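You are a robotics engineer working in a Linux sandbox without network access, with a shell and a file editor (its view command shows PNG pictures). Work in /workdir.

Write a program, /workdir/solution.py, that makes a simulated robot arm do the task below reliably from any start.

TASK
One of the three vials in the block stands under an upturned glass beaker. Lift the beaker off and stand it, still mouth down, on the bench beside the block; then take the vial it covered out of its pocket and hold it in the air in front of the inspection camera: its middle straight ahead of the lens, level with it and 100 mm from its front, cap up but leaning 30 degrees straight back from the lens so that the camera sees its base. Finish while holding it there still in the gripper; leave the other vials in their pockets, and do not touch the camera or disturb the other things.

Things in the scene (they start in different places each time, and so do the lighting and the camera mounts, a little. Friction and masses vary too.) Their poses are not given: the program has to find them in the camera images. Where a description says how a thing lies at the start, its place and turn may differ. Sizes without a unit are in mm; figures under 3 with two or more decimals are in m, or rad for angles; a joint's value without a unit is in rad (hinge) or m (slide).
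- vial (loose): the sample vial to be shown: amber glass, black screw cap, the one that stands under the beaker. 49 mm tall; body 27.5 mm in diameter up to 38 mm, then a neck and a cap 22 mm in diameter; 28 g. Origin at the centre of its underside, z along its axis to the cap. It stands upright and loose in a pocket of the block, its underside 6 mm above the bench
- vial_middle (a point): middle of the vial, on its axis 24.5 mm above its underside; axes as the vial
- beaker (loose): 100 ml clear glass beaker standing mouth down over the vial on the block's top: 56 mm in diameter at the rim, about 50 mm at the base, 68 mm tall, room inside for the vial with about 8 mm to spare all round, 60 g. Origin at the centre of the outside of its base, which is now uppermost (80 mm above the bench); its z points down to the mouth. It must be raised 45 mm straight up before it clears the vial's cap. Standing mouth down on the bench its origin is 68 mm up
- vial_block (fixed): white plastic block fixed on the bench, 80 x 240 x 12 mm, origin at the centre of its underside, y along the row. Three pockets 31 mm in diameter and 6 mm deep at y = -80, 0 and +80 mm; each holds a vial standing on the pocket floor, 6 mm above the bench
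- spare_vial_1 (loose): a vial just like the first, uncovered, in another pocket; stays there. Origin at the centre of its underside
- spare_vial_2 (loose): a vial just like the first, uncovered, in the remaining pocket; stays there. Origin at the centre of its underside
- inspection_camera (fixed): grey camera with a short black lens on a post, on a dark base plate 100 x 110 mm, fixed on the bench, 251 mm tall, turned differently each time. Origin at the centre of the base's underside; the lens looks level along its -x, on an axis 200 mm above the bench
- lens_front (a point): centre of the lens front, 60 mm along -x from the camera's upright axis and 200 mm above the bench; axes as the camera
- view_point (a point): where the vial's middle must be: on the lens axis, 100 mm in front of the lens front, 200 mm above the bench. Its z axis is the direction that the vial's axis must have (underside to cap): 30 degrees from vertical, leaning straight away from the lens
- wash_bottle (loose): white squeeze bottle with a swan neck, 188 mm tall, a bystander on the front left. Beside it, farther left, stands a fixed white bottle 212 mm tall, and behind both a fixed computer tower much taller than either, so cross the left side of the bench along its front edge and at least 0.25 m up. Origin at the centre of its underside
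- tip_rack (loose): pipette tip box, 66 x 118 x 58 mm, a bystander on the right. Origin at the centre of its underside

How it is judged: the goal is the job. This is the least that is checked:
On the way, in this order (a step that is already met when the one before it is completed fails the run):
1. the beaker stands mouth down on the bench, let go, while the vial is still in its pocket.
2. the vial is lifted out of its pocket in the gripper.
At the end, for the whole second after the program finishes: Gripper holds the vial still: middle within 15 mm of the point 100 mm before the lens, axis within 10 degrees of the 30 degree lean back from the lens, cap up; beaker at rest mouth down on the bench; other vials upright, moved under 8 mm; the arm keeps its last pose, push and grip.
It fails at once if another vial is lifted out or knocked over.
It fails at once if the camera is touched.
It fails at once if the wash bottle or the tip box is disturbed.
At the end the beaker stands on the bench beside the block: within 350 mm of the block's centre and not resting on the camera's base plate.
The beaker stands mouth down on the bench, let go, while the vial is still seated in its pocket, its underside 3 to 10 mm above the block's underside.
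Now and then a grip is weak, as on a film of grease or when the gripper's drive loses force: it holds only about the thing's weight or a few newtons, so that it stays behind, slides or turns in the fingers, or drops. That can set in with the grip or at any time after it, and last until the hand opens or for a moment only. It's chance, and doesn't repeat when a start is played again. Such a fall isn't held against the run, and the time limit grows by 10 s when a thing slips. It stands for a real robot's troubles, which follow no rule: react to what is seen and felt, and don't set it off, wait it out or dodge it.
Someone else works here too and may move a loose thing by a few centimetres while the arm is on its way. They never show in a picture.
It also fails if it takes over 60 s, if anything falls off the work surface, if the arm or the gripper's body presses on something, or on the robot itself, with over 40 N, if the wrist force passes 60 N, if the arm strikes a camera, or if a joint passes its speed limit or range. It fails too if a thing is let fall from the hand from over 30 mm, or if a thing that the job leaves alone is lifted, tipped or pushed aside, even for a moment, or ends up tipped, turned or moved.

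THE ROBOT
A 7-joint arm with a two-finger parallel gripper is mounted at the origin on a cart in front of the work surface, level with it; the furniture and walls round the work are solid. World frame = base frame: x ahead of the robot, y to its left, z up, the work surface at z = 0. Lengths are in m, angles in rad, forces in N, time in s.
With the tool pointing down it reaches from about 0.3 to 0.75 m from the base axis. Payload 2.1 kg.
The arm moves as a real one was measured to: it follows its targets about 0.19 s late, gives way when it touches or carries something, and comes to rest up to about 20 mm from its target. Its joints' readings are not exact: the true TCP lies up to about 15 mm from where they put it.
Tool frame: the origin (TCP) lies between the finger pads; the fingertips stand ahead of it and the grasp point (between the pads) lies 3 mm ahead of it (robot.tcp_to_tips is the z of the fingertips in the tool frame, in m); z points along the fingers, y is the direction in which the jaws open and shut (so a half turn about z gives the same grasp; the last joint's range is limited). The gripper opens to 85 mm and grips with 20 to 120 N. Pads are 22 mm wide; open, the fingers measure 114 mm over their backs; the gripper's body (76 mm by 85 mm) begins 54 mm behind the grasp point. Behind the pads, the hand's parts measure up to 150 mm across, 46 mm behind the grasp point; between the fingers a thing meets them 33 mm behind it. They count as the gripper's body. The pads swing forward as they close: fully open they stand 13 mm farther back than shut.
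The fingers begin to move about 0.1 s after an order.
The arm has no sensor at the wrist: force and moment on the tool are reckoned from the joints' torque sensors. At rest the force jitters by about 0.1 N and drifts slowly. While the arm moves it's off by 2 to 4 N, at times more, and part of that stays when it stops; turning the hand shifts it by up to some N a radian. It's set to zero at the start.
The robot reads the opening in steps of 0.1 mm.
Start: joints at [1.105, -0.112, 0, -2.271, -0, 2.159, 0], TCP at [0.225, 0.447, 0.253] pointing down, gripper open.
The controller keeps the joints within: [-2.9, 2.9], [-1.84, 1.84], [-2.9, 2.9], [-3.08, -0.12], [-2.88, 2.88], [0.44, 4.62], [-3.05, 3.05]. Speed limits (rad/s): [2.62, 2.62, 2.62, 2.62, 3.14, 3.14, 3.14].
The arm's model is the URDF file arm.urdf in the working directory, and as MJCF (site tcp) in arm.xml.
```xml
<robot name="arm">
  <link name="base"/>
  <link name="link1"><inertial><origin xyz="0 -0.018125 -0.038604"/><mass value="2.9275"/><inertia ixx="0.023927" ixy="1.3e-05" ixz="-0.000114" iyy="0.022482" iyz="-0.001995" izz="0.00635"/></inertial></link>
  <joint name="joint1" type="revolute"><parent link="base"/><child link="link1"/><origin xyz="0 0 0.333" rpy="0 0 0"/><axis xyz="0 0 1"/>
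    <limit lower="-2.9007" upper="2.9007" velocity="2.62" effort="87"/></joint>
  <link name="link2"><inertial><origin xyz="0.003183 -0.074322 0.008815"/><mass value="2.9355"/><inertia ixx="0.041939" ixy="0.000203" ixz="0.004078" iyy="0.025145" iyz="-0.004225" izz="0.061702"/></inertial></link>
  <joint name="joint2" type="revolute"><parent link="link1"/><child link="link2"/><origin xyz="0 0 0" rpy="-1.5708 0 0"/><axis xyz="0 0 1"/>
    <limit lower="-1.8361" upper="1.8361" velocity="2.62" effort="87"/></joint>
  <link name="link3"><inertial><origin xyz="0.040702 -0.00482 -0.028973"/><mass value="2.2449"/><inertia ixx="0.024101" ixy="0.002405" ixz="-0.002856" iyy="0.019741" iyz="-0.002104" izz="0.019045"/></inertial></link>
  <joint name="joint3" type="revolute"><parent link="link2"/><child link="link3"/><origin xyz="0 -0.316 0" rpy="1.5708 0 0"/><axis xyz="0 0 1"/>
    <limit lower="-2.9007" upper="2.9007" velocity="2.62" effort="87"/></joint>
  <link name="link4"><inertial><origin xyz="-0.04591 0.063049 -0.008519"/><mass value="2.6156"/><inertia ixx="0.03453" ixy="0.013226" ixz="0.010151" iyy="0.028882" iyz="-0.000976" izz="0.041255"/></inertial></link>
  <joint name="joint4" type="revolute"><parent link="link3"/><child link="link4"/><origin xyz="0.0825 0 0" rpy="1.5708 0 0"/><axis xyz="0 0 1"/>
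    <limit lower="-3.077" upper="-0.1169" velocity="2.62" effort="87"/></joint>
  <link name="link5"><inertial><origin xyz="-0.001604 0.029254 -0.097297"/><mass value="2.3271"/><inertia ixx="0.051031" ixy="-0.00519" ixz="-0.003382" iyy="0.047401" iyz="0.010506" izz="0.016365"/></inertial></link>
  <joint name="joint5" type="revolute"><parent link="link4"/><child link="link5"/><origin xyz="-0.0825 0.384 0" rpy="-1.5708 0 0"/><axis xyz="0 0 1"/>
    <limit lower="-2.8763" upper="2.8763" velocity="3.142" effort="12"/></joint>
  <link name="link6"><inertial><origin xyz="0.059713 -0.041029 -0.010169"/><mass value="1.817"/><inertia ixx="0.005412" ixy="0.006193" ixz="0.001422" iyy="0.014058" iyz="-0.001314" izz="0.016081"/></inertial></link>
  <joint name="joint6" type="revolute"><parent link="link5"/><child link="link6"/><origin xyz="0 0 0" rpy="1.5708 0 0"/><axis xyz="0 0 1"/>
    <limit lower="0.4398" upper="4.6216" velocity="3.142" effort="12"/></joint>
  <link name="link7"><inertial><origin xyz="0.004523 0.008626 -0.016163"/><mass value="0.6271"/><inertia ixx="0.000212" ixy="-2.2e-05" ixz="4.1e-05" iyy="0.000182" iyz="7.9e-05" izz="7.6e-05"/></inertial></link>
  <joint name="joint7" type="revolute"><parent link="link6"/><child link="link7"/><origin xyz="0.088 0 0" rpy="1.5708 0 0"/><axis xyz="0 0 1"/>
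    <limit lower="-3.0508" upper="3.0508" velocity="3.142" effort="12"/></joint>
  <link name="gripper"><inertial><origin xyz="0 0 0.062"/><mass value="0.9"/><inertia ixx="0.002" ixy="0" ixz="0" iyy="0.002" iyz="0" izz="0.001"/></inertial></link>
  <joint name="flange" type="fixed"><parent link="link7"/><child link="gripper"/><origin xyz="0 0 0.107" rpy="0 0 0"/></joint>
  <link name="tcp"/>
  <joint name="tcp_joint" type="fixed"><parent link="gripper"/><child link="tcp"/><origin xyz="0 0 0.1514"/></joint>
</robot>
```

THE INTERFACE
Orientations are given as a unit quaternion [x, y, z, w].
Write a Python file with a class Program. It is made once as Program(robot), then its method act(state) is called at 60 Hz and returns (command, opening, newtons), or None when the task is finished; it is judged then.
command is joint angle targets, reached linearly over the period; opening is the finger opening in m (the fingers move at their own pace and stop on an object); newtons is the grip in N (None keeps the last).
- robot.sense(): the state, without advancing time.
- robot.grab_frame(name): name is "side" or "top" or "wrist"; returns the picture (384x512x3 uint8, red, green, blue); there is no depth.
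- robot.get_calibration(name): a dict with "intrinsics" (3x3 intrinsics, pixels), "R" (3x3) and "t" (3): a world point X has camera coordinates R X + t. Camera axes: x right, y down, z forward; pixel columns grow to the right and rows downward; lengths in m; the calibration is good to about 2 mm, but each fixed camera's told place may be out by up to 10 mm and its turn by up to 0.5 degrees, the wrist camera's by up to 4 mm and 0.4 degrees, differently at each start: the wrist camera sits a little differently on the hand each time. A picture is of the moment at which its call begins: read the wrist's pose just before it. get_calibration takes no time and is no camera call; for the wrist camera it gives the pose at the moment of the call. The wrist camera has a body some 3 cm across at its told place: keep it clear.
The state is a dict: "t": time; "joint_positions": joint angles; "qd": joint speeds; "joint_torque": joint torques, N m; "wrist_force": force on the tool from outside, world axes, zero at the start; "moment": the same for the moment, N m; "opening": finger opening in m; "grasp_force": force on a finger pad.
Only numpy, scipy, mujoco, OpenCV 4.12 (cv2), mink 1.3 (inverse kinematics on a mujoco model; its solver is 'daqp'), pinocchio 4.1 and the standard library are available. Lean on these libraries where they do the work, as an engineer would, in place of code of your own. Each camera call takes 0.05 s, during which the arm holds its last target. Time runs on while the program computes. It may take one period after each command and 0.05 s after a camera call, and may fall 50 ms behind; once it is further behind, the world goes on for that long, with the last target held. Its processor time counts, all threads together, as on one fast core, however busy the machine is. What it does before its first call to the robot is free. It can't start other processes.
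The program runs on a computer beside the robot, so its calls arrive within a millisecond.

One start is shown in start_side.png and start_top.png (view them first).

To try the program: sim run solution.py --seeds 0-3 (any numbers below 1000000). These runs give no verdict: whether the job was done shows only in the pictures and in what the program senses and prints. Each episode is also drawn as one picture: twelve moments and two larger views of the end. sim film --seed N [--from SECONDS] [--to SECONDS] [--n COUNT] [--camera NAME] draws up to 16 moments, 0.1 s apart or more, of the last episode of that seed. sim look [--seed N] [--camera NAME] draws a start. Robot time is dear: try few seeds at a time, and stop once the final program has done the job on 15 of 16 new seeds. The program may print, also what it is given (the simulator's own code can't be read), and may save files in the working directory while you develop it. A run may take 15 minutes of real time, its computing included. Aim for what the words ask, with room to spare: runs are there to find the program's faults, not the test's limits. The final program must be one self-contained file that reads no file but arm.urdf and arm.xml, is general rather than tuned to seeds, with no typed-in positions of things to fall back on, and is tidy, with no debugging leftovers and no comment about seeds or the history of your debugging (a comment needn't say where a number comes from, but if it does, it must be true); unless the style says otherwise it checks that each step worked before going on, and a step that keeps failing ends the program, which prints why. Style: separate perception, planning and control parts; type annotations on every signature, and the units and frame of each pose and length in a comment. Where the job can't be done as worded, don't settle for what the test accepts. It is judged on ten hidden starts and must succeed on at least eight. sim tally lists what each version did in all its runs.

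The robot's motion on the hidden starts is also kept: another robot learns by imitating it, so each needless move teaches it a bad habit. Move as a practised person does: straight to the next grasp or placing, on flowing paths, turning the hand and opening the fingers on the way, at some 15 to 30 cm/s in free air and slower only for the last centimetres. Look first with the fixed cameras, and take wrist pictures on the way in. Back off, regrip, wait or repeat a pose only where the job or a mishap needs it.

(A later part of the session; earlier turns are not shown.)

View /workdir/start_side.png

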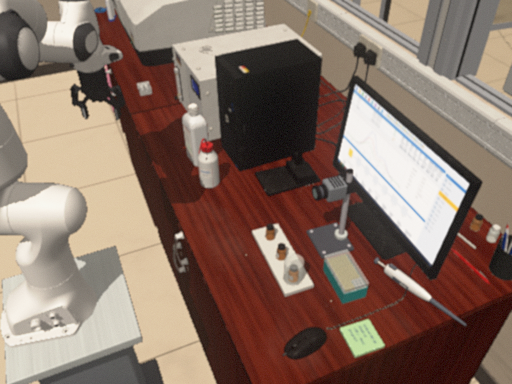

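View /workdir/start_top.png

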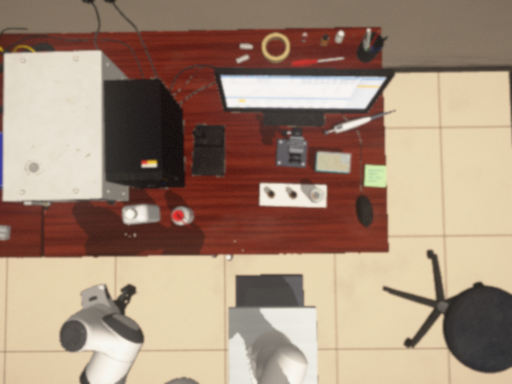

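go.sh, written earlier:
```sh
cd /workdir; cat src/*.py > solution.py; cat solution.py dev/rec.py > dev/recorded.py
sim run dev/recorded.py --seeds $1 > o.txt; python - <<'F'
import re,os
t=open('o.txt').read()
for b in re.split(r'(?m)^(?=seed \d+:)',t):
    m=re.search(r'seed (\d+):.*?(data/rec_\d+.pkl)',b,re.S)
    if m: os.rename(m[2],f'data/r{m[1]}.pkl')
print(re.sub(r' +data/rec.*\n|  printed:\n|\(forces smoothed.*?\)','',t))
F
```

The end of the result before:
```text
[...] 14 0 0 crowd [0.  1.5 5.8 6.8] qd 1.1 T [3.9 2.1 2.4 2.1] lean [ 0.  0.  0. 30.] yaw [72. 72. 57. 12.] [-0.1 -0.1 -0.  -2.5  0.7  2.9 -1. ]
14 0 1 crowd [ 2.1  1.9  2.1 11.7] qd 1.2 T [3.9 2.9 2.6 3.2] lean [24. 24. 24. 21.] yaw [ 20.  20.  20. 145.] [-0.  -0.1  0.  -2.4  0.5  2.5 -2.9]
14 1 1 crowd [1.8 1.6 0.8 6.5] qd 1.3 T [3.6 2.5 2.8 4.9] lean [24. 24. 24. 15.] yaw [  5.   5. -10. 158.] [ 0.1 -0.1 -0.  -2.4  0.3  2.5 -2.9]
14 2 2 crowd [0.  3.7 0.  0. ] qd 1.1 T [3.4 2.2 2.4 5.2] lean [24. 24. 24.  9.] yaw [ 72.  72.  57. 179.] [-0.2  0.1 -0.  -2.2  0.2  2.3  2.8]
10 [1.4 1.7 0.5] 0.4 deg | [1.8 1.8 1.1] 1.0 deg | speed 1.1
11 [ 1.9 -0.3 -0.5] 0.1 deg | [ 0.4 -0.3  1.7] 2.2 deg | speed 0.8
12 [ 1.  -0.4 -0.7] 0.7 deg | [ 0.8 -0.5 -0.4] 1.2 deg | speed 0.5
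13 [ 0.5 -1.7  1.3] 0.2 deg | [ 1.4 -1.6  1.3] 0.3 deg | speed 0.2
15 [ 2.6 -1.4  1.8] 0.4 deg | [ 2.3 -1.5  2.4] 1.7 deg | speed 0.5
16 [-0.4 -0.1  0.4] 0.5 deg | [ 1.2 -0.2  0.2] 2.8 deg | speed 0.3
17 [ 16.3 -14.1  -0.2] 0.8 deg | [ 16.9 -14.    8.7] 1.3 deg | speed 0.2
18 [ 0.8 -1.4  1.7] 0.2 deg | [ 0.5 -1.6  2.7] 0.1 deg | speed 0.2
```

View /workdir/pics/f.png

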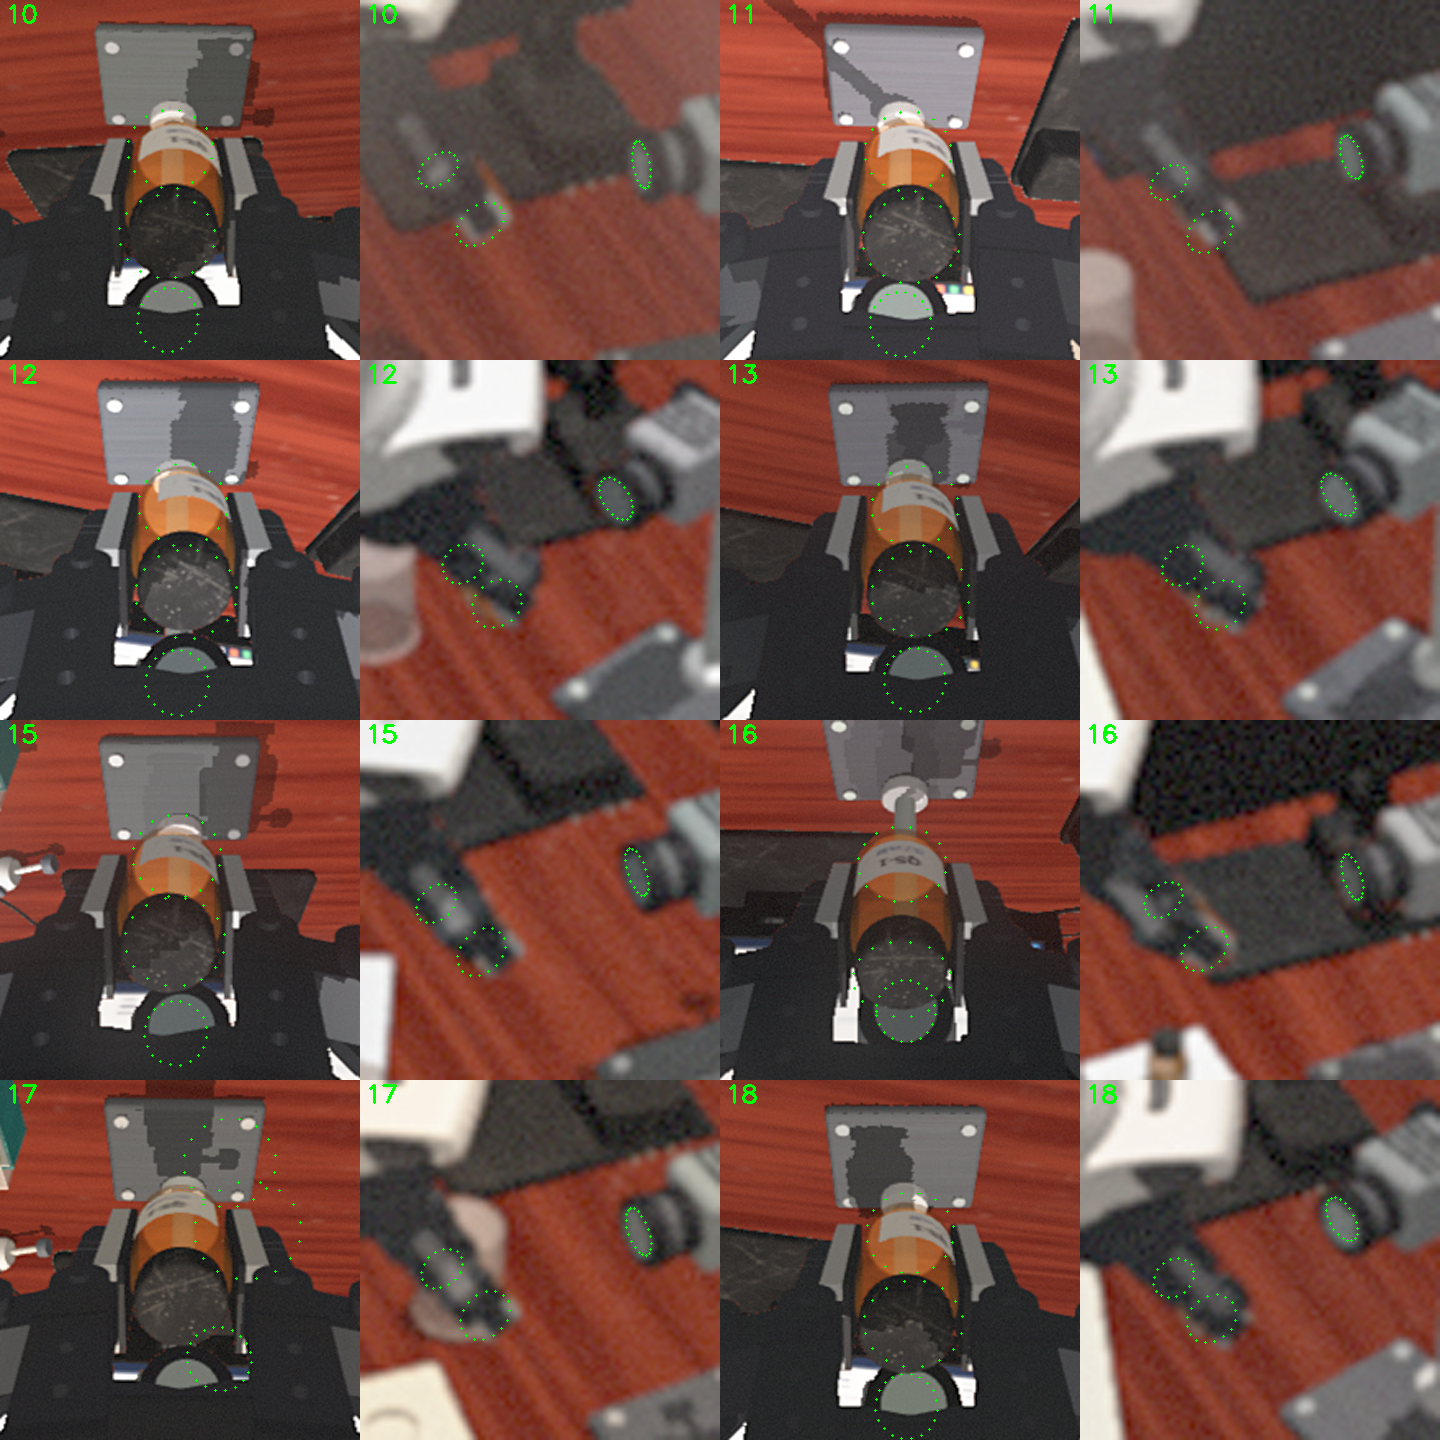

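```bash
cd /workdir; PYTHONPATH=dev python - <<'E'
from ed import sub
sub('src/d_plan.py',("    turn = np.arctan2(rotations[..., 1, 0], rotations[..., 0, 0]) - heading\n","    turn = np.arccos(np.cos(np.arctan2(rotations[..., 1, 0], rotations[..., 0, 0]) - heading))\n"),
("0.004 * np.abs((turn + np.pi) % (2 * np.pi) - np.pi)","0.003 * turn + 0.0015 * turn ** 2"),
("        self.lower, self.upper = self.model.jnt_range.T + [[0.08], [-0.08]]","        self.model.jnt_range[3, 0] += 0.05  # keeps the wrist from folding up against the shoulder\n        self.lower, self.upper = self.model.jnt_range.T + [[0.05], [-0.05]]"),
("np.clip(near, self.lower, self.upper)","np.clip(near, self.lower + 0.08, self.upper - 0.08)"))
sub('dev/rec.py',("        try: c=super().act(st)","""        seen=dict(st)
        if _FAULT and hasattr(s,'_t0') and _FAULT[1]<st['t']-s._t0<_FAULT[1]+_FAULT[2]+.1:
            if _FAULT[0][1:]=='w': seen['grasp_force']=4.
            if _FAULT[0][1:]=='g': seen['grasp_force']=39.;seen['opening']=s._o
        try: c=super().act(seen)"""),("(which=='v')","(which[0]=='v')"))
sub('dev/final.py',("(30,10,4,2) if first else(8,4,2)","(30,10,4,2) if st['t']<4 else(8,4,2)"))
E
cat src/*.py > solution.py; python dev/mc.py | cut -c1-170
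bash dev/go.sh 19 "('v',1.2,.2,.006)"; bash dev/go.sh 23 "('b',.85,.3,.006)"; bash dev/go.sh 24 "('b',1.0,.3,.006)";  bash dev/go.sh 25 "('vw',1.4,9,-.02)"; bash dev/go.sh 26 "('bg',.15,.75,.004)"; bash dev/go.sh 27 "('vg',.15,.75,.004)"; python dev/ends.py 19 23 24 25 26 27
```

View /workdir/pics/w.png

View /workdir/pics/p.png

```text
3 0 1 crowd [5.8 5.5 0.  0. ] qd 1.2 T [4.6 2.6 2.7 2.5] lean [24. 24. 32. 62.] yaw [-3. -3. 12. -3.] [-0.4  0.3 -0.1 -2.7 -0.5  4.1  0.1]
3 1 1 crowd [4.  3.7 3.8 2.9] qd 1.2 T [4.2 2.9 2.9 2.1] lean [24. 24. 24. 54.] yaw [-18. -18. -18.  -3.] [ 0.   0.1 -0.4 -2.8 -0.4  3.9  0.2]
3 2 1 crowd [0.  1.3 0.  0. ] qd 1.2 T [4.  2.5 2.4 2.1] lean [24. 24. 24. 54.] yaw [-18. -18. -18.  -3.] [-0.2  0.1  0.1 -2.8 -0.   3.8 -0. ]
5 2 2 crowd [1.7 2.4 0.  0. ] qd 1.2 T [3.5 2.2 2.4 6.3] lean [24. 24. 24. 54.] yaw [76. 76. 76. 16.] [ 1.2 -0.7 -1.5 -2.5 -2.8  3.   1.9]
6 0 1 crowd [0.  1.5 0.  4.1] qd 1.1 T [4.2 2.2 2.4 5.7] lean [24. 24. 24. 54.] yaw [30. 30. 30. 15.] [-1.7  0.7  1.4 -2.3 -2.8  3.1  1.9]
6 1 1 crowd [0.  1.4 0.  2.1] qd 1.2 T [3.9 2.2 2.4 6. ] lean [24. 24. 24. 54.] yaw [30. 30. 30. 15.] [ 1.3 -0.6 -1.5 -2.5 -2.8  2.9  2.1]
6 2 1 crowd [2.7 2.5 2.9 2.7] qd 1.3 T [3.6 2.3 2.8 2.4] lean [24. 24. 24. 52.] yaw [ 30.  30.  30. -29.] [ 0.4 -0.   0.1 -2.9  0.6  3.8  0.2]
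8 2 0 crowd [1.6 1.6 5.8 1.5] qd 1.1 T [3.2 2.2 2.4 2.6] lean [ 0.  0.  0. 30.] yaw [54. 54. 54. -6.] [ 0.  -0.  -0.  -2.5 -0.5  3.   0.7]
8 2 2 crowd [0.1 4.5 1.4 6. ] qd 1.1 T [3.4 2.2 2.4 5.2] lean [24. 24. 24. 54.] yaw [84. 84. 69. -6.] [ 0.1 -0.  -0.  -2.4 -2.5  2.9  2.6]
12 2 2 crowd [0.  6.2 0.8 0.9] qd 1.2 T [3.3 2.2 3.2 3.8] lean [24. 24. 24. 54.] yaw [63. 63. 48. 18.] [-0.2  0.2 -0.2 -2.6 -1.   3.9  0.4]
13 2 2 crowd [0.  2.6 0.  0. ] qd 1.2 T [3.4 2.2 3.5 4.3] lean [24. 24. 24. 54.] yaw [49. 48. 34. 19.] [ 0.8  0.8 -1.4 -2.5 -1.   4.5  0.9]
14 0 0 crowd [0.  1.5 5.8 6.8] qd 1.1 T [3.9 2.1 2.4 2.1] lean [ 0.  0.  0. 30.] yaw [72. 72. 57. 12.] [-0.1 -0.1 -0.  -2.5  0.7  2.9 -1. ]
14 0 1 crowd [2.1 1.9 2.1 1.6] qd 1.2 T [3.9 2.9 2.6 2.1] lean [24. 24. 24. 54.] yaw [20. 20. 20.  5.] [-0.   0.   0.1 -2.9 -0.   3.9  0. ]
14 1 1 crowd [0.7 1.4 0.9 1.8] qd 1.2 T [3.6 3.4 2.9 2.1] lean [24. 24. 24. 54.] yaw [-10. -10. -10.   5.] [ 0.3  0.  -0.1 -2.9  0.1  3.9 -0. ]
14 2 2 crowd [0.  3.7 0.  0. ] qd 1.2 T [3.4 2.2 2.4 6.7] lean [24. 24. 24. 54.] yaw [72. 72. 57. 12.] [-1.8  0.7  1.4 -2.3 -2.8  3.1  1.8]
seed 19: ran (15.16 s, 1.07 s of it while the program computed)
  peaks : {'wrist_N': 6.77, 'joint_speed': 0.4}
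    11.0 s: the vial is gone from the hand
    Stopped: no clear pose within reach to take the vial
seed 19 drawn, picture: /workdir/pics/film_43_19.png
1 run

seed 23: ran (19.79 s, 0.78 s of it while the program computed)
  peaks : {'wrist_N': 6.61, 'joint_speed': 0.39}
    6.1 s: the beaker is gone from the hand
seed 23 drawn, picture: /workdir/pics/film_44_23.png
1 run

seed 24: ran (11.73 s, 0.82 s of it while the program computed)
  peaks : {'wrist_N': 6.1, 'joint_speed': 0.31}
    5.9 s: the beaker is gone from the hand
    Stopped: no clear pose within reach to take the beaker
seed 24 drawn, picture: /workdir/pics/film_45_24.png
1 run

seed 25: ran (19.46 s, 0.29 s of it while the program computed)
  peaks : {'wrist_N': 6.33, 'joint_speed': 0.41}
    14.7 s: the grip on the vial gave way, so it was stood on the bench
seed 25 drawn, picture: /workdir/pics/film_46_25.png
1 run

seed 26: ran (17.38 s, 0.42 s of it while the program computed)
  peaks : {'wrist_N': 19.63, 'joint_speed': 0.46}
    6.0 s: the beaker slipped as it was lifted
seed 26 drawn, picture: /workdir/pics/film_47_26.png
1 run

seed 27: ran (16.97 s, 0.38 s of it while the program computed)
  peaks : {'wrist_N': 18.36, 'joint_speed': 0.4}
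    11.3 s: the vial slipped as it was lifted
seed 27 drawn, picture: /workdir/pics/film_48_27.png
1 run
```

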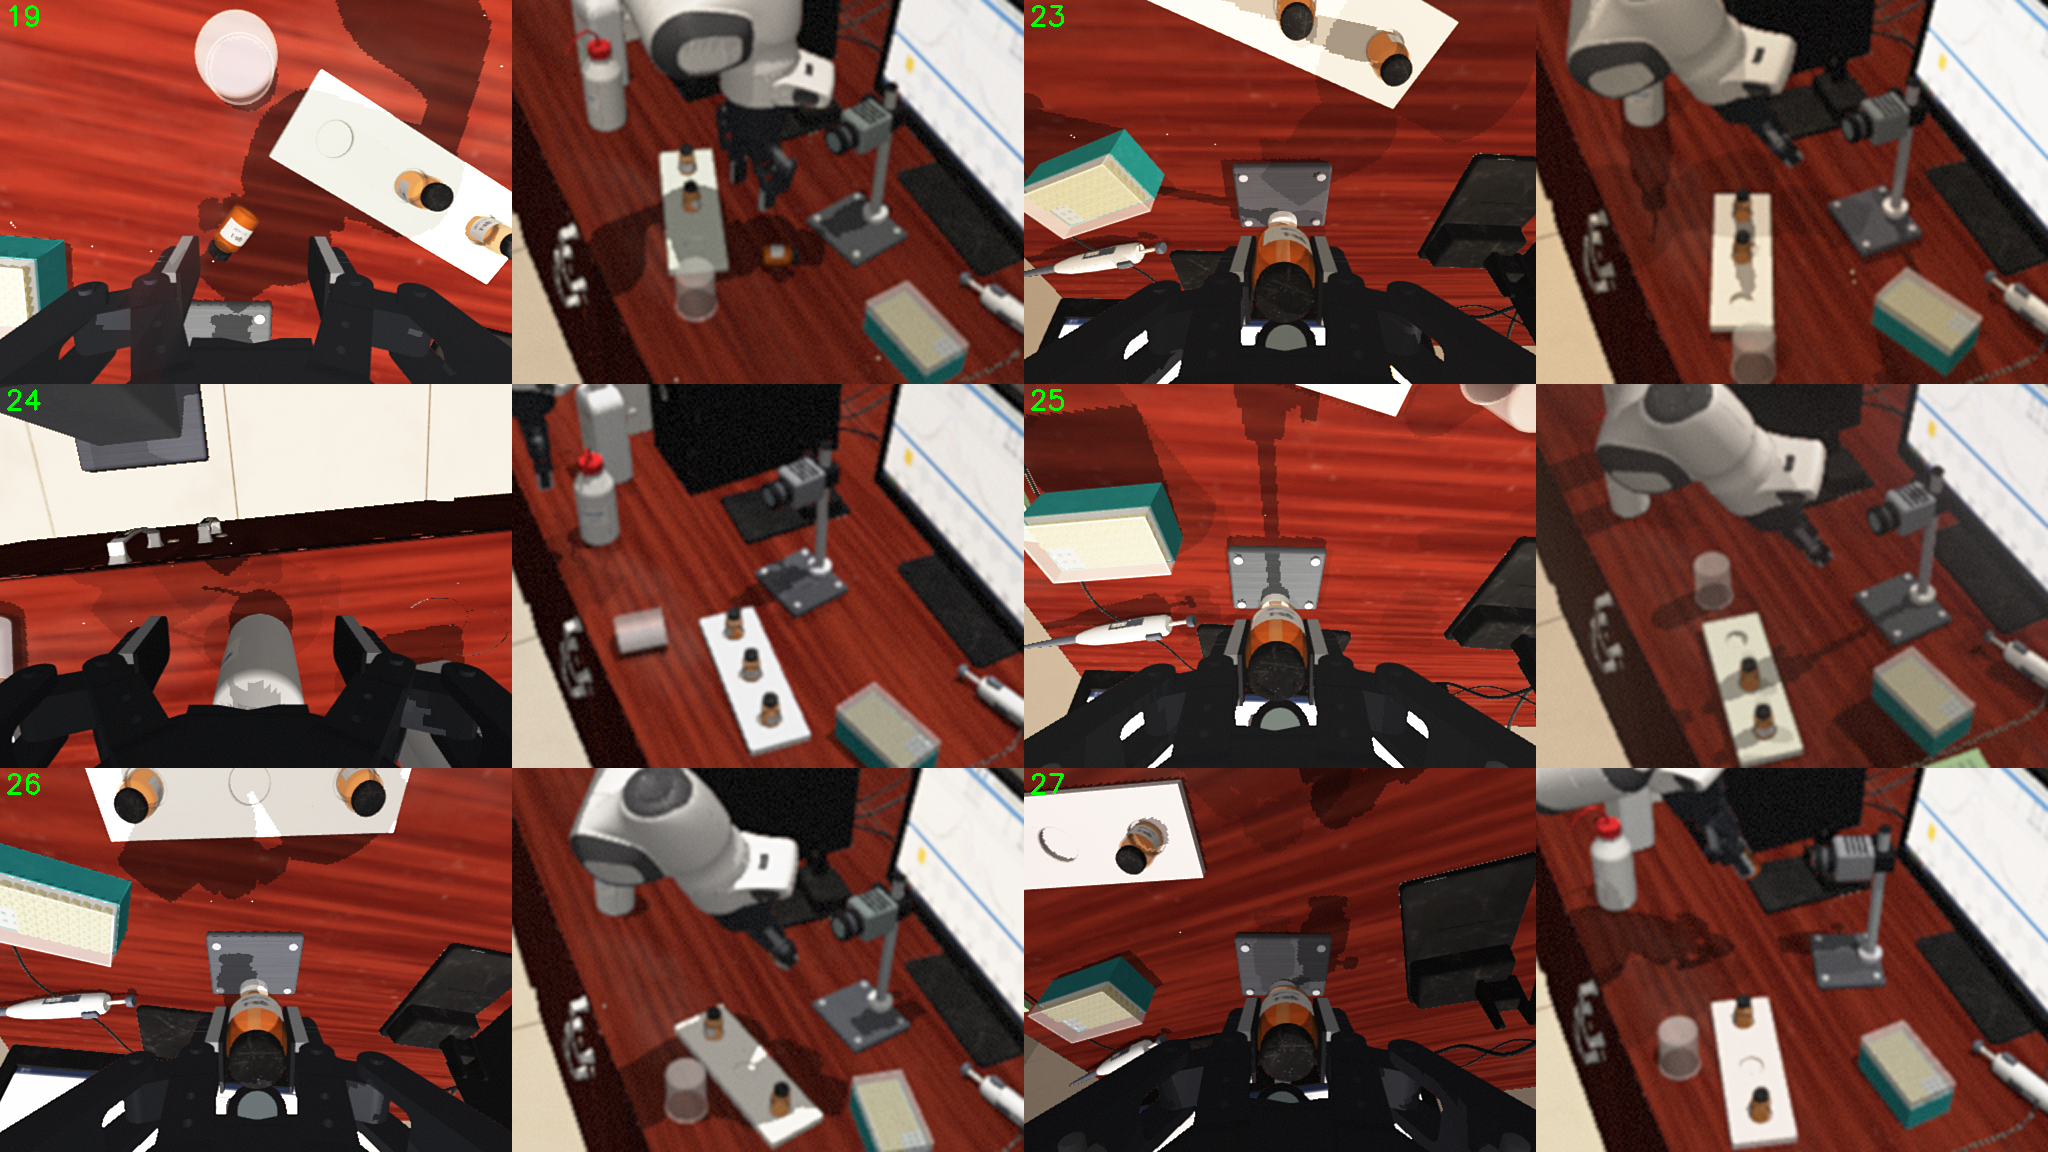

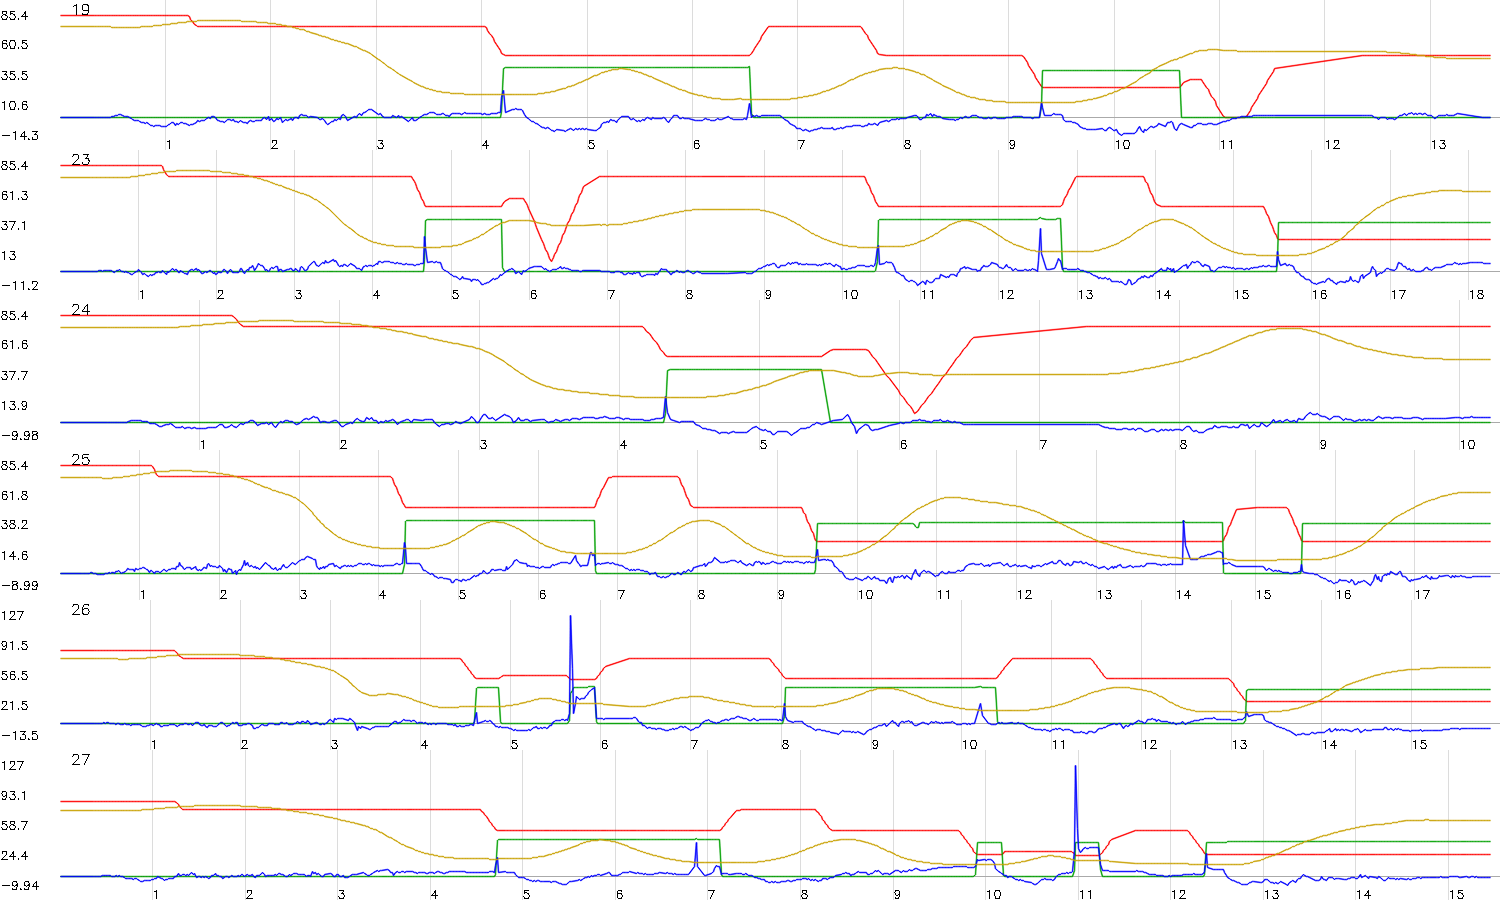

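```bash
cd /workdir; cat > dev/t8.py <<'E'
from t2 import *
o=[]
for s in map(int,sys.argv[1:]):
    log,fr=load(s);top=make_view(*fr[1][2:]);b0=find_block(top);r=[];ims=[];P=[]
    for st,T,v in views(fr):
        if st['grasp_force']>5: break
        b=(globals().get('sight_block') or (lambda v,b,f:fit_box([v],b,BLOCK_SIZE,50,(30,8,4,2),.02)))(v,b0,True);r.append(str(b and ((b.p-b0.p)*1e3).round()));im=v.image.astype('u1').copy();P.append(b.p if b else np.zeros(3))
        for B,c in((b0,(0,0,255)),(b,(0,255,0))):
            if B: cv2.polylines(im,[v.project(B.apply(np.array([[1,1,2],[1,-1,2],[-1,-1,2],[-1,1,2]])*BLOCK_SIZE/2)).astype('i4')],1,c)
        ims.append(cv2.putText(im,str(s),(5,22),0,.8,(0,255,0),2))
    print(s,*r);o+=[im for im,p in zip(ims,P) if distance(p,np.median(P,0))>.01]
if o: sheet(o[:12],'pics/w.png',3)
E
python dev/t8.py $(seq 1 27)
```

View /workdir/pics/w.png

```text
1 [ 20. -19.   5.] [ 16. -21.   9.] None None
2 [  1. -10.   8.] [  1. -11.   7.] [ -0. -11.   5.] [ -1. -10.   5.]
3 [ 9.  2. 12.] [ 9.  1. 11.] [ 8.  1. 10.] [8. 2. 9.]
4 [ 19. -10.   9.] [ 19. -13.   8.] [ 17. -13.   6.] [ 16. -12.   6.]
5 [11. -7.  9.] [ 12. -10.   3.] [10. -9.  6.] [ 9. -8.  6.]
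6 [14. -2.  5.] [10. -4. 10.] [ 9. -3. 10.] [ 8. -3.  9.]
7 [ 8. -3.  8.] [ 7. -5.  7.] [ 6. -6.  6.] [ 5. -5.  5.]
8 [16.  0.  1.] [13. -1.  8.] [11. -1.  6.] None
9 [ -3. -15.   8.] [ -4. -17.   7.] [ -5. -16.   4.] [ -8. -13.  25.]
10 [  9. -14.   9.] [  8. -16.   8.] [  7. -16.   6.] [  7. -16.   5.]
11 [21. -2.  8.] [24. -4.  6.] [22. -4.  4.] None
12 [ 11. -12.   8.] [ 10. -13.   7.] [  9. -13.   6.] None
13 [  1. -10.   8.] [  0. -12.   7.] [ -1. -12.   5.] [ -1. -11.   6.]
14 [ 13. -13.  12.] [ 14. -14.  11.] [ 14. -14.  10.] [ 16.  -8. -21.]
15 [ 12. -13.  12.] [ 12. -16.  10.] [ 11. -15.   5.] [ 10. -13.   4.]
16 [15.  2.  9.] [15.  1.  8.] [15.  1.  7.] [14.  1.  6.]
17 None [ 21. -14.   3.] [ 18. -14.   8.] [ 21.  -9. -23.]
18 [  6. -15.   9.] [  7. -16.   8.] [  6. -16.   6.] [  5. -15.   5.]
19 [  2. -21.  13.] [  1. -23.  12.] [  1. -21.   6.] [  1. -18.   4.]
20 [13.  4.  9.] [12.  2.  6.] [11.  2.  4.] [11.  3.  4.]
21 [ -2. -16.   9.] [  2. -22.  -0.] [ -2. -19.   6.] [ -2. -19.   5.]
22 [11. -5. 10.] [11. -7.  9.] [10. -8.  7.] [10. -7.  7.]
23 [ 8. -2.  8.] [ 8. -4.  7.] [ 7. -5.  5.] [ 7. -4.  5.]
24 [ 14. -20.  16.] [ 20. -22.   3.] [ 16. -22.  10.] [ 19. -14. -21.]
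25 [15. -4. 12.] [16. -5.  7.] [14. -6.  8.] [14. -5.  6.]
26 [ 35. -16. -45.] [ 27.  -4. -49.] [ 18.   6. -43.] [ 19. -17.   5.]
27 [ 1. -1.  9.] [ 1. -3.  8.] [ 0. -4.  7.] [-0. -3.  6.]
```

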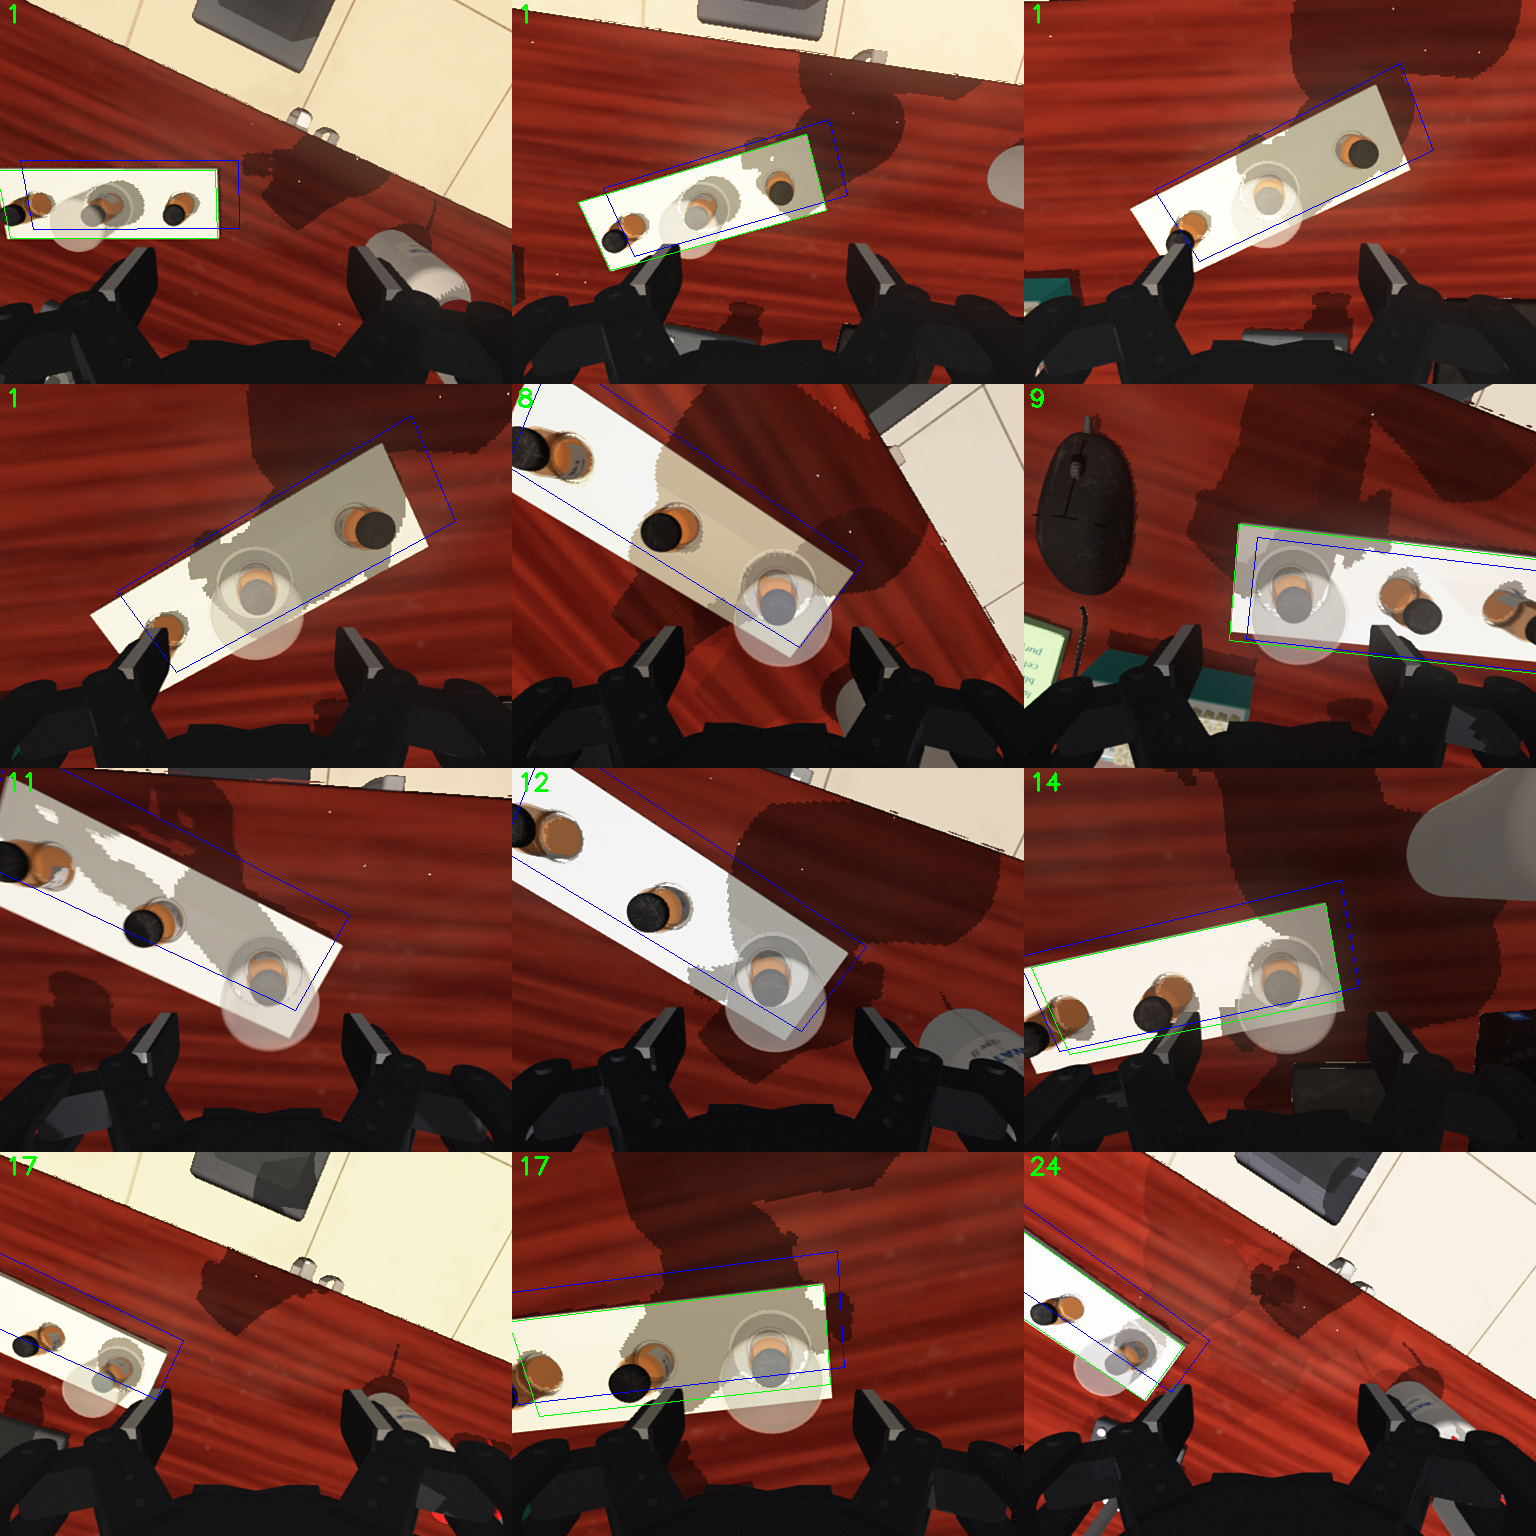

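```bash
cd /workdir; PYTHONPATH=dev python - <<'E'
from ed import sub
sub('src/b_see.py',("> brightness) & visible","> brightness) & (amber(colours[:, 9:]) < 0.5) & visible"),
('''    per_direction = np.isclose(np.abs(matched[:, :2]), size[:2] / 2).sum(axis=0)
    return Pose.level(x[:3], x[3]) if per_direction.min() >= 14 else None
''','''    per_side = np.array([np.isclose(matched[:, :2], sign * size[:2] / 2).sum(axis=0) for sign in (-1, 1)])
    both_directions, opposite_sides = per_side.sum(axis=0).min() >= 12, per_side.min(axis=0).max() >= 6
    return Pose.level(x[:3], x[3]) if both_directions and opposite_sides else None


def sight_block(view: View, guess: Pose, height_spread: float) -> Pose | None:
    """The block's pose (m, world) in a view, from a guess that may be some centimetres out on the level."""
    inside = grid(np.linspace(-0.035, 0.035, 6), np.linspace(-0.115, 0.115, 14), [BLOCK_SIZE[2]])
    outside = np.vstack([grid([-0.046, 0.046], np.linspace(-0.115, 0.115, 14), [BLOCK_SIZE[2]]),
                         grid(np.linspace(-0.035, 0.035, 6), [-0.126, 0.126], [BLOCK_SIZE[2]])])
    white = view.visible * np.where((redness(view.image) < 0) & (view.image[..., 1] > 60), np.float32(1), np.float32(-1))
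    steps = np.arange(-0.048, 0.049, 0.004)
    shifts = grid(steps, steps, [0.0])
    scores = sum(sign * sample(white, view.project(guess.apply(points) + shifts[:, None])).sum(axis=1)
                 for sign, points in ((1, inside), (-1, outside)))
    start = Pose(guess.p + shifts[scores > scores.max() - 1].mean(axis=0), guess.R)
    block = fit_box([view], start, BLOCK_SIZE, 50, (8, 5, 3, 2), height_spread)
    return block if block and abs(block.p[2]) < 0.022 else None
'''))
s=open('src/c_things.py').read();a=s.index("def grid(");b=s.index("def fit_shifted");g=s[a:b];open('src/c_things.py','w').write(s[:a]+s[b:]);open('src/a_head.py','a').write(g)
sub('src/b_see.py',("    grid = CELL","    window = CELL"),("apply(grid)","apply(window)"),("def map_values(grid: Array","def map_values(bench_map: Array"),("return grid[cells","return bench_map[cells"))
sub('src/c_things.py',("fit_box([view], Pose(block.p * [1, 1, 0], block.R), BLOCK_SIZE, 60, (12, 5, 2), 1e-5)","sight_block(view, Pose(block.p * [1, 1, 0], block.R), 1e-5)"))
sub('src/f_task.py',('''                if block := fit_box([view], scene.block, BLOCK_SIZE, 50, (8 if seen else 30, 8, 4, 2), 0.02):
''','''                block = sight_block(view, scene.block, 0.003 if seen else 0.01)
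                if block and (not seen or distance(block.p, scene.block.p) < 0.015):
'''),
("        yield from self.let_go(thing)\n        for _ in range(10)","        possible = partial(scene.may_rest_at, thing)\n        yield from self.let_go(thing)\n        for _ in range(10)"),("scene.on_bench","possible"),
("                arm.follow(self.planner.direct(arm.reference, origin))\n","                arm.follow(self.planner.direct(arm.reference, origin))\n                arm.wanted_pace = 0.6\n"))
sub('src/a_head.py',("import cached_property","import cached_property, partial"))
sub('src/d_plan.py',('''    def on_bench(self, point: Array) -> bool:
        """Whether a point is over bare wood, the block or the stand's plate."""
''','''    def may_rest_at(self, thing: Thing, point: Array) -> bool:
        """Whether a fallen thing can be at a point: on bare wood, the block or the plate, the beaker near the block."""
        if thing is BEAKER and (gap_to_box(point, self.block, BLOCK_SIZE) > 0.16 or distance(point, self.bottle) < 0.09):
            return False
'''),
("        slants = np.radians([0, 8, 16, 24, 32]) if lean < 0.01 else lean * np.array([-1, -0.65, -0.5, 0, 0.5, 0.65, 1])","        slants = (np.radians([0, 8, 16, 24, 32]) if lean < 0.01\n                  else np.outer([-lean, lean], [0, 0.5, 0.65, 1, 1.15, 1.3]).ravel())"),
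("[clear])][:12]","[clear])][:24]"),
("        return q if distance(reached.p, pose.p) < 0.002 and turn < 0.03 else None","        contorted = abs(q[2]) > 1.1 or abs(q[4]) > 1.9\n        return q if distance(reached.p, pose.p) < 0.002 and turn < 0.03 and not contorted else None"))
s=open('src/d_plan.py').read();a=s.index("    def raised(");b=s.index("    @staticmethod\n    def straight");open('src/d_plan.py','w').write(s[:a]+s[b:])
sub('dev/t8.py',("(v,b0,True)","(v,b0,.01)"))
sub('dev/final.py',("fit_box([v],b,BLOCK_SIZE,50,(30,10,4,2) if st['t']<4 else(8,4,2),.02)","sight_block(v,b,.01)"))
E
cat src/*.py > solution.py; python dev/t8.py $(seq 1 27);  python dev/mc.py | cut -c1-170
```

```text
1 [ 20. -19.   5.] [ 16. -21.   9.] [ 16. -22.   7.] [ 15. -21.   6.]
2 [  1. -10.   8.] [  1. -11.   7.] [ -0. -11.   5.] [ -1. -10.   5.]
3 [ 9.  2. 12.] [ 9.  1. 11.] [ 8.  1. 10.] [8. 2. 9.]
4 [ 19. -10.   9.] [ 19. -13.   8.] [ 17. -13.   6.] [ 16. -12.   6.]
5 [11. -7.  9.] [ 12. -10.   3.] [10. -9.  6.] None
6 None [11. -4.  8.] [ 9. -3.  9.] [ 8. -3.  9.]
7 [ 8. -3.  8.] [ 7. -5.  7.] [ 6. -6.  6.] [ 5. -5.  5.]
8 [16.  0.  1.] [13. -1.  8.] [11. -1.  6.] None
9 [ -3. -15.   8.] [ -4. -17.   7.] [ -5. -16.   4.] None
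10 [  9. -14.   9.] [  8. -16.   8.] [  7. -16.   6.] [  7. -16.   5.]
11 [21. -2.  8.] [24. -4.  6.] [22. -4.  4.] None
12 [ 11. -12.   8.] [ 10. -13.   7.] [  9. -13.   6.] None
13 [  1. -10.   8.] [  0. -12.   7.] [ -1. -12.   5.] [ -1. -11.   6.]
14 [ 13. -13.  12.] [ 14. -14.  11.] [ 14. -14.  10.] None
15 [ 12. -13.  12.] [ 12. -16.  10.] [ 11. -15.   5.] [ 10. -13.   4.]
16 [15.  2.  9.] [15.  1.  8.] [15.  1.  7.] [14.  1.  6.]
17 None [ 21. -14.   3.] [ 18. -14.   8.] None
18 [  6. -15.   9.] [  7. -16.   8.] [  6. -16.   6.] [  5. -15.   5.]
19 [  2. -21.  13.] [  1. -23.  12.] [  1. -21.   6.] [  1. -18.   4.]
20 [13.  4.  9.] [12.  2.  6.] [11.  2.  4.] [11.  3.  4.]
21 [ -2. -16.   9.] [  2. -22.  -0.] [ -2. -19.   6.] None
22 [11. -5. 10.] [11. -7.  9.] [10. -8.  7.] [10. -7.  7.]
23 [ 8. -2.  8.] [ 8. -4.  7.] [ 7. -5.  5.] None
24 [ 15. -20.  15.] [ 20. -22.   3.] [ 16. -22.  10.] [ 16. -21.   7.]
25 [15. -4. 11.] [16. -5.  7.] [14. -6.  8.] [14. -5.  6.]
26 [ 22. -16.   7.] [ 20. -18.  11.] [ 19. -18.   7.] [ 19. -17.   5.]
27 [ 1. -1.  9.] [ 2. -3.  8.] [ 0. -4.  7.] [-0. -3.  6.]
3 0 1 crowd [5.8 5.5 0.  0. ] qd 1.2 T [4.6 2.6 2.7 2.5] lean [24. 24. 32. 62.] yaw [-3. -3. 12. -3.] [-0.4  0.3 -0.1 -2.7 -0.5  4.1  0.1]
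3 1 1 crowd [4.  3.7 3.8 2.9] qd 1.2 T [4.2 2.9 2.9 2.1] lean [24. 24. 24. 54.] yaw [-18. -18. -18.  -3.] [ 0.   0.1 -0.4 -2.8 -0.4  3.9  0.2]
3 2 1 crowd [0.  1.3 0.  0. ] qd 1.2 T [4.  2.5 2.4 2.1] lean [24. 24. 24. 54.] yaw [-18. -18. -18.  -3.] [-0.2  0.1  0.1 -2.8 -0.   3.8 -0. ]
5 1 0 crowd [0.  1.5 5.8 0. ] qd 1.1 T [3.5 2.2 2.4 2. ] lean [ 0.  0.  0. 30.] yaw [61. 61. 61. 16.] [ 0.1 -0.2 -0.1 -2.7  0.7  3.  -0.9]
5 2 2 crowd [1.7 2.4 0.  0. ] qd 1.2 T [3.5 2.2 2.4 6.3] lean [24. 24. 24. 54.] yaw [76. 76. 76. 16.] [ 1.2 -0.7 -1.5 -2.5 -2.8  3.   1.9]
6 0 1 crowd [0.  1.5 0.  4.1] qd 1.1 T [4.2 2.2 2.4 5.7] lean [24. 24. 24. 54.] yaw [30. 30. 30. 15.] [-1.7  0.7  1.4 -2.3 -2.8  3.1  1.9]
6 1 1 crowd [0.  1.4 0.  2.1] qd 1.2 T [3.9 2.2 2.4 6. ] lean [24. 24. 24. 54.] yaw [30. 30. 30. 15.] [ 1.3 -0.6 -1.5 -2.5 -2.8  2.9  2.1]
6 2 1 crowd [2.7 2.5 2.9 2.7] qd 1.3 T [3.6 2.3 2.8 2.4] lean [24. 24. 24. 52.] yaw [ 30.  30.  30. -29.] [ 0.4 -0.   0.1 -2.9  0.6  3.8  0.2]
8 2 0 crowd [1.6 1.6 5.8 1.5] qd 1.1 T [3.2 2.2 2.4 2.6] lean [ 0.  0.  0. 30.] yaw [54. 54. 54. -6.] [ 0.  -0.  -0.  -2.5 -0.5  3.   0.7]
8 2 2 crowd [0.1 4.5 1.4 6. ] qd 1.1 T [3.4 2.2 2.4 5.2] lean [24. 24. 24. 54.] yaw [84. 84. 69. -6.] [ 0.1 -0.  -0.  -2.4 -2.5  2.9  2.6]
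12 2 2 crowd [0.  6.2 0.8 0.9] qd 1.2 T [3.3 2.2 3.2 3.8] lean [24. 24. 24. 54.] yaw [63. 63. 48. 18.] [-0.2  0.2 -0.2 -2.6 -1.   3.9  0.4]
13 2 2 crowd [0.  2.6 0.  0. ] qd 1.2 T [3.4 2.2 3.5 3.5] lean [24. 24. 24. 53.] yaw [49. 48. 34. -4.] [ 0.   0.1 -0.5 -2.7 -0.8  3.9  0.5]
14 0 0 crowd [0.  1.5 5.8 6.7] qd 1.1 T [3.9 2.1 2.4 2.1] lean [ 0.  0.  0. 30.] yaw [72. 72. 57. 12.] [-0.1 -0.1 -0.  -2.5  0.7  2.9 -1. ]
14 0 1 crowd [2.1 1.9 2.1 1.6] qd 1.2 T [3.9 2.9 2.6 2.1] lean [24. 24. 24. 54.] yaw [20. 20. 20.  5.] [-0.   0.   0.1 -2.9 -0.   3.9  0. ]
14 1 1 crowd [0.7 1.4 0.9 1.8] qd 1.2 T [3.6 3.4 2.9 2.1] lean [24. 24. 24. 54.] yaw [-10. -10. -10.   5.] [ 0.3  0.  -0.1 -2.9  0.1  3.9 -0. ]
14 2 2 crowd [0.  3.7 0.  0. ] qd 1.2 T [3.4 2.2 2.4 6.6] lean [24. 24. 24. 54.] yaw [72. 72. 57. 12.] [-1.8  0.7  1.4 -2.3 -2.8  3.1  1.8]
```

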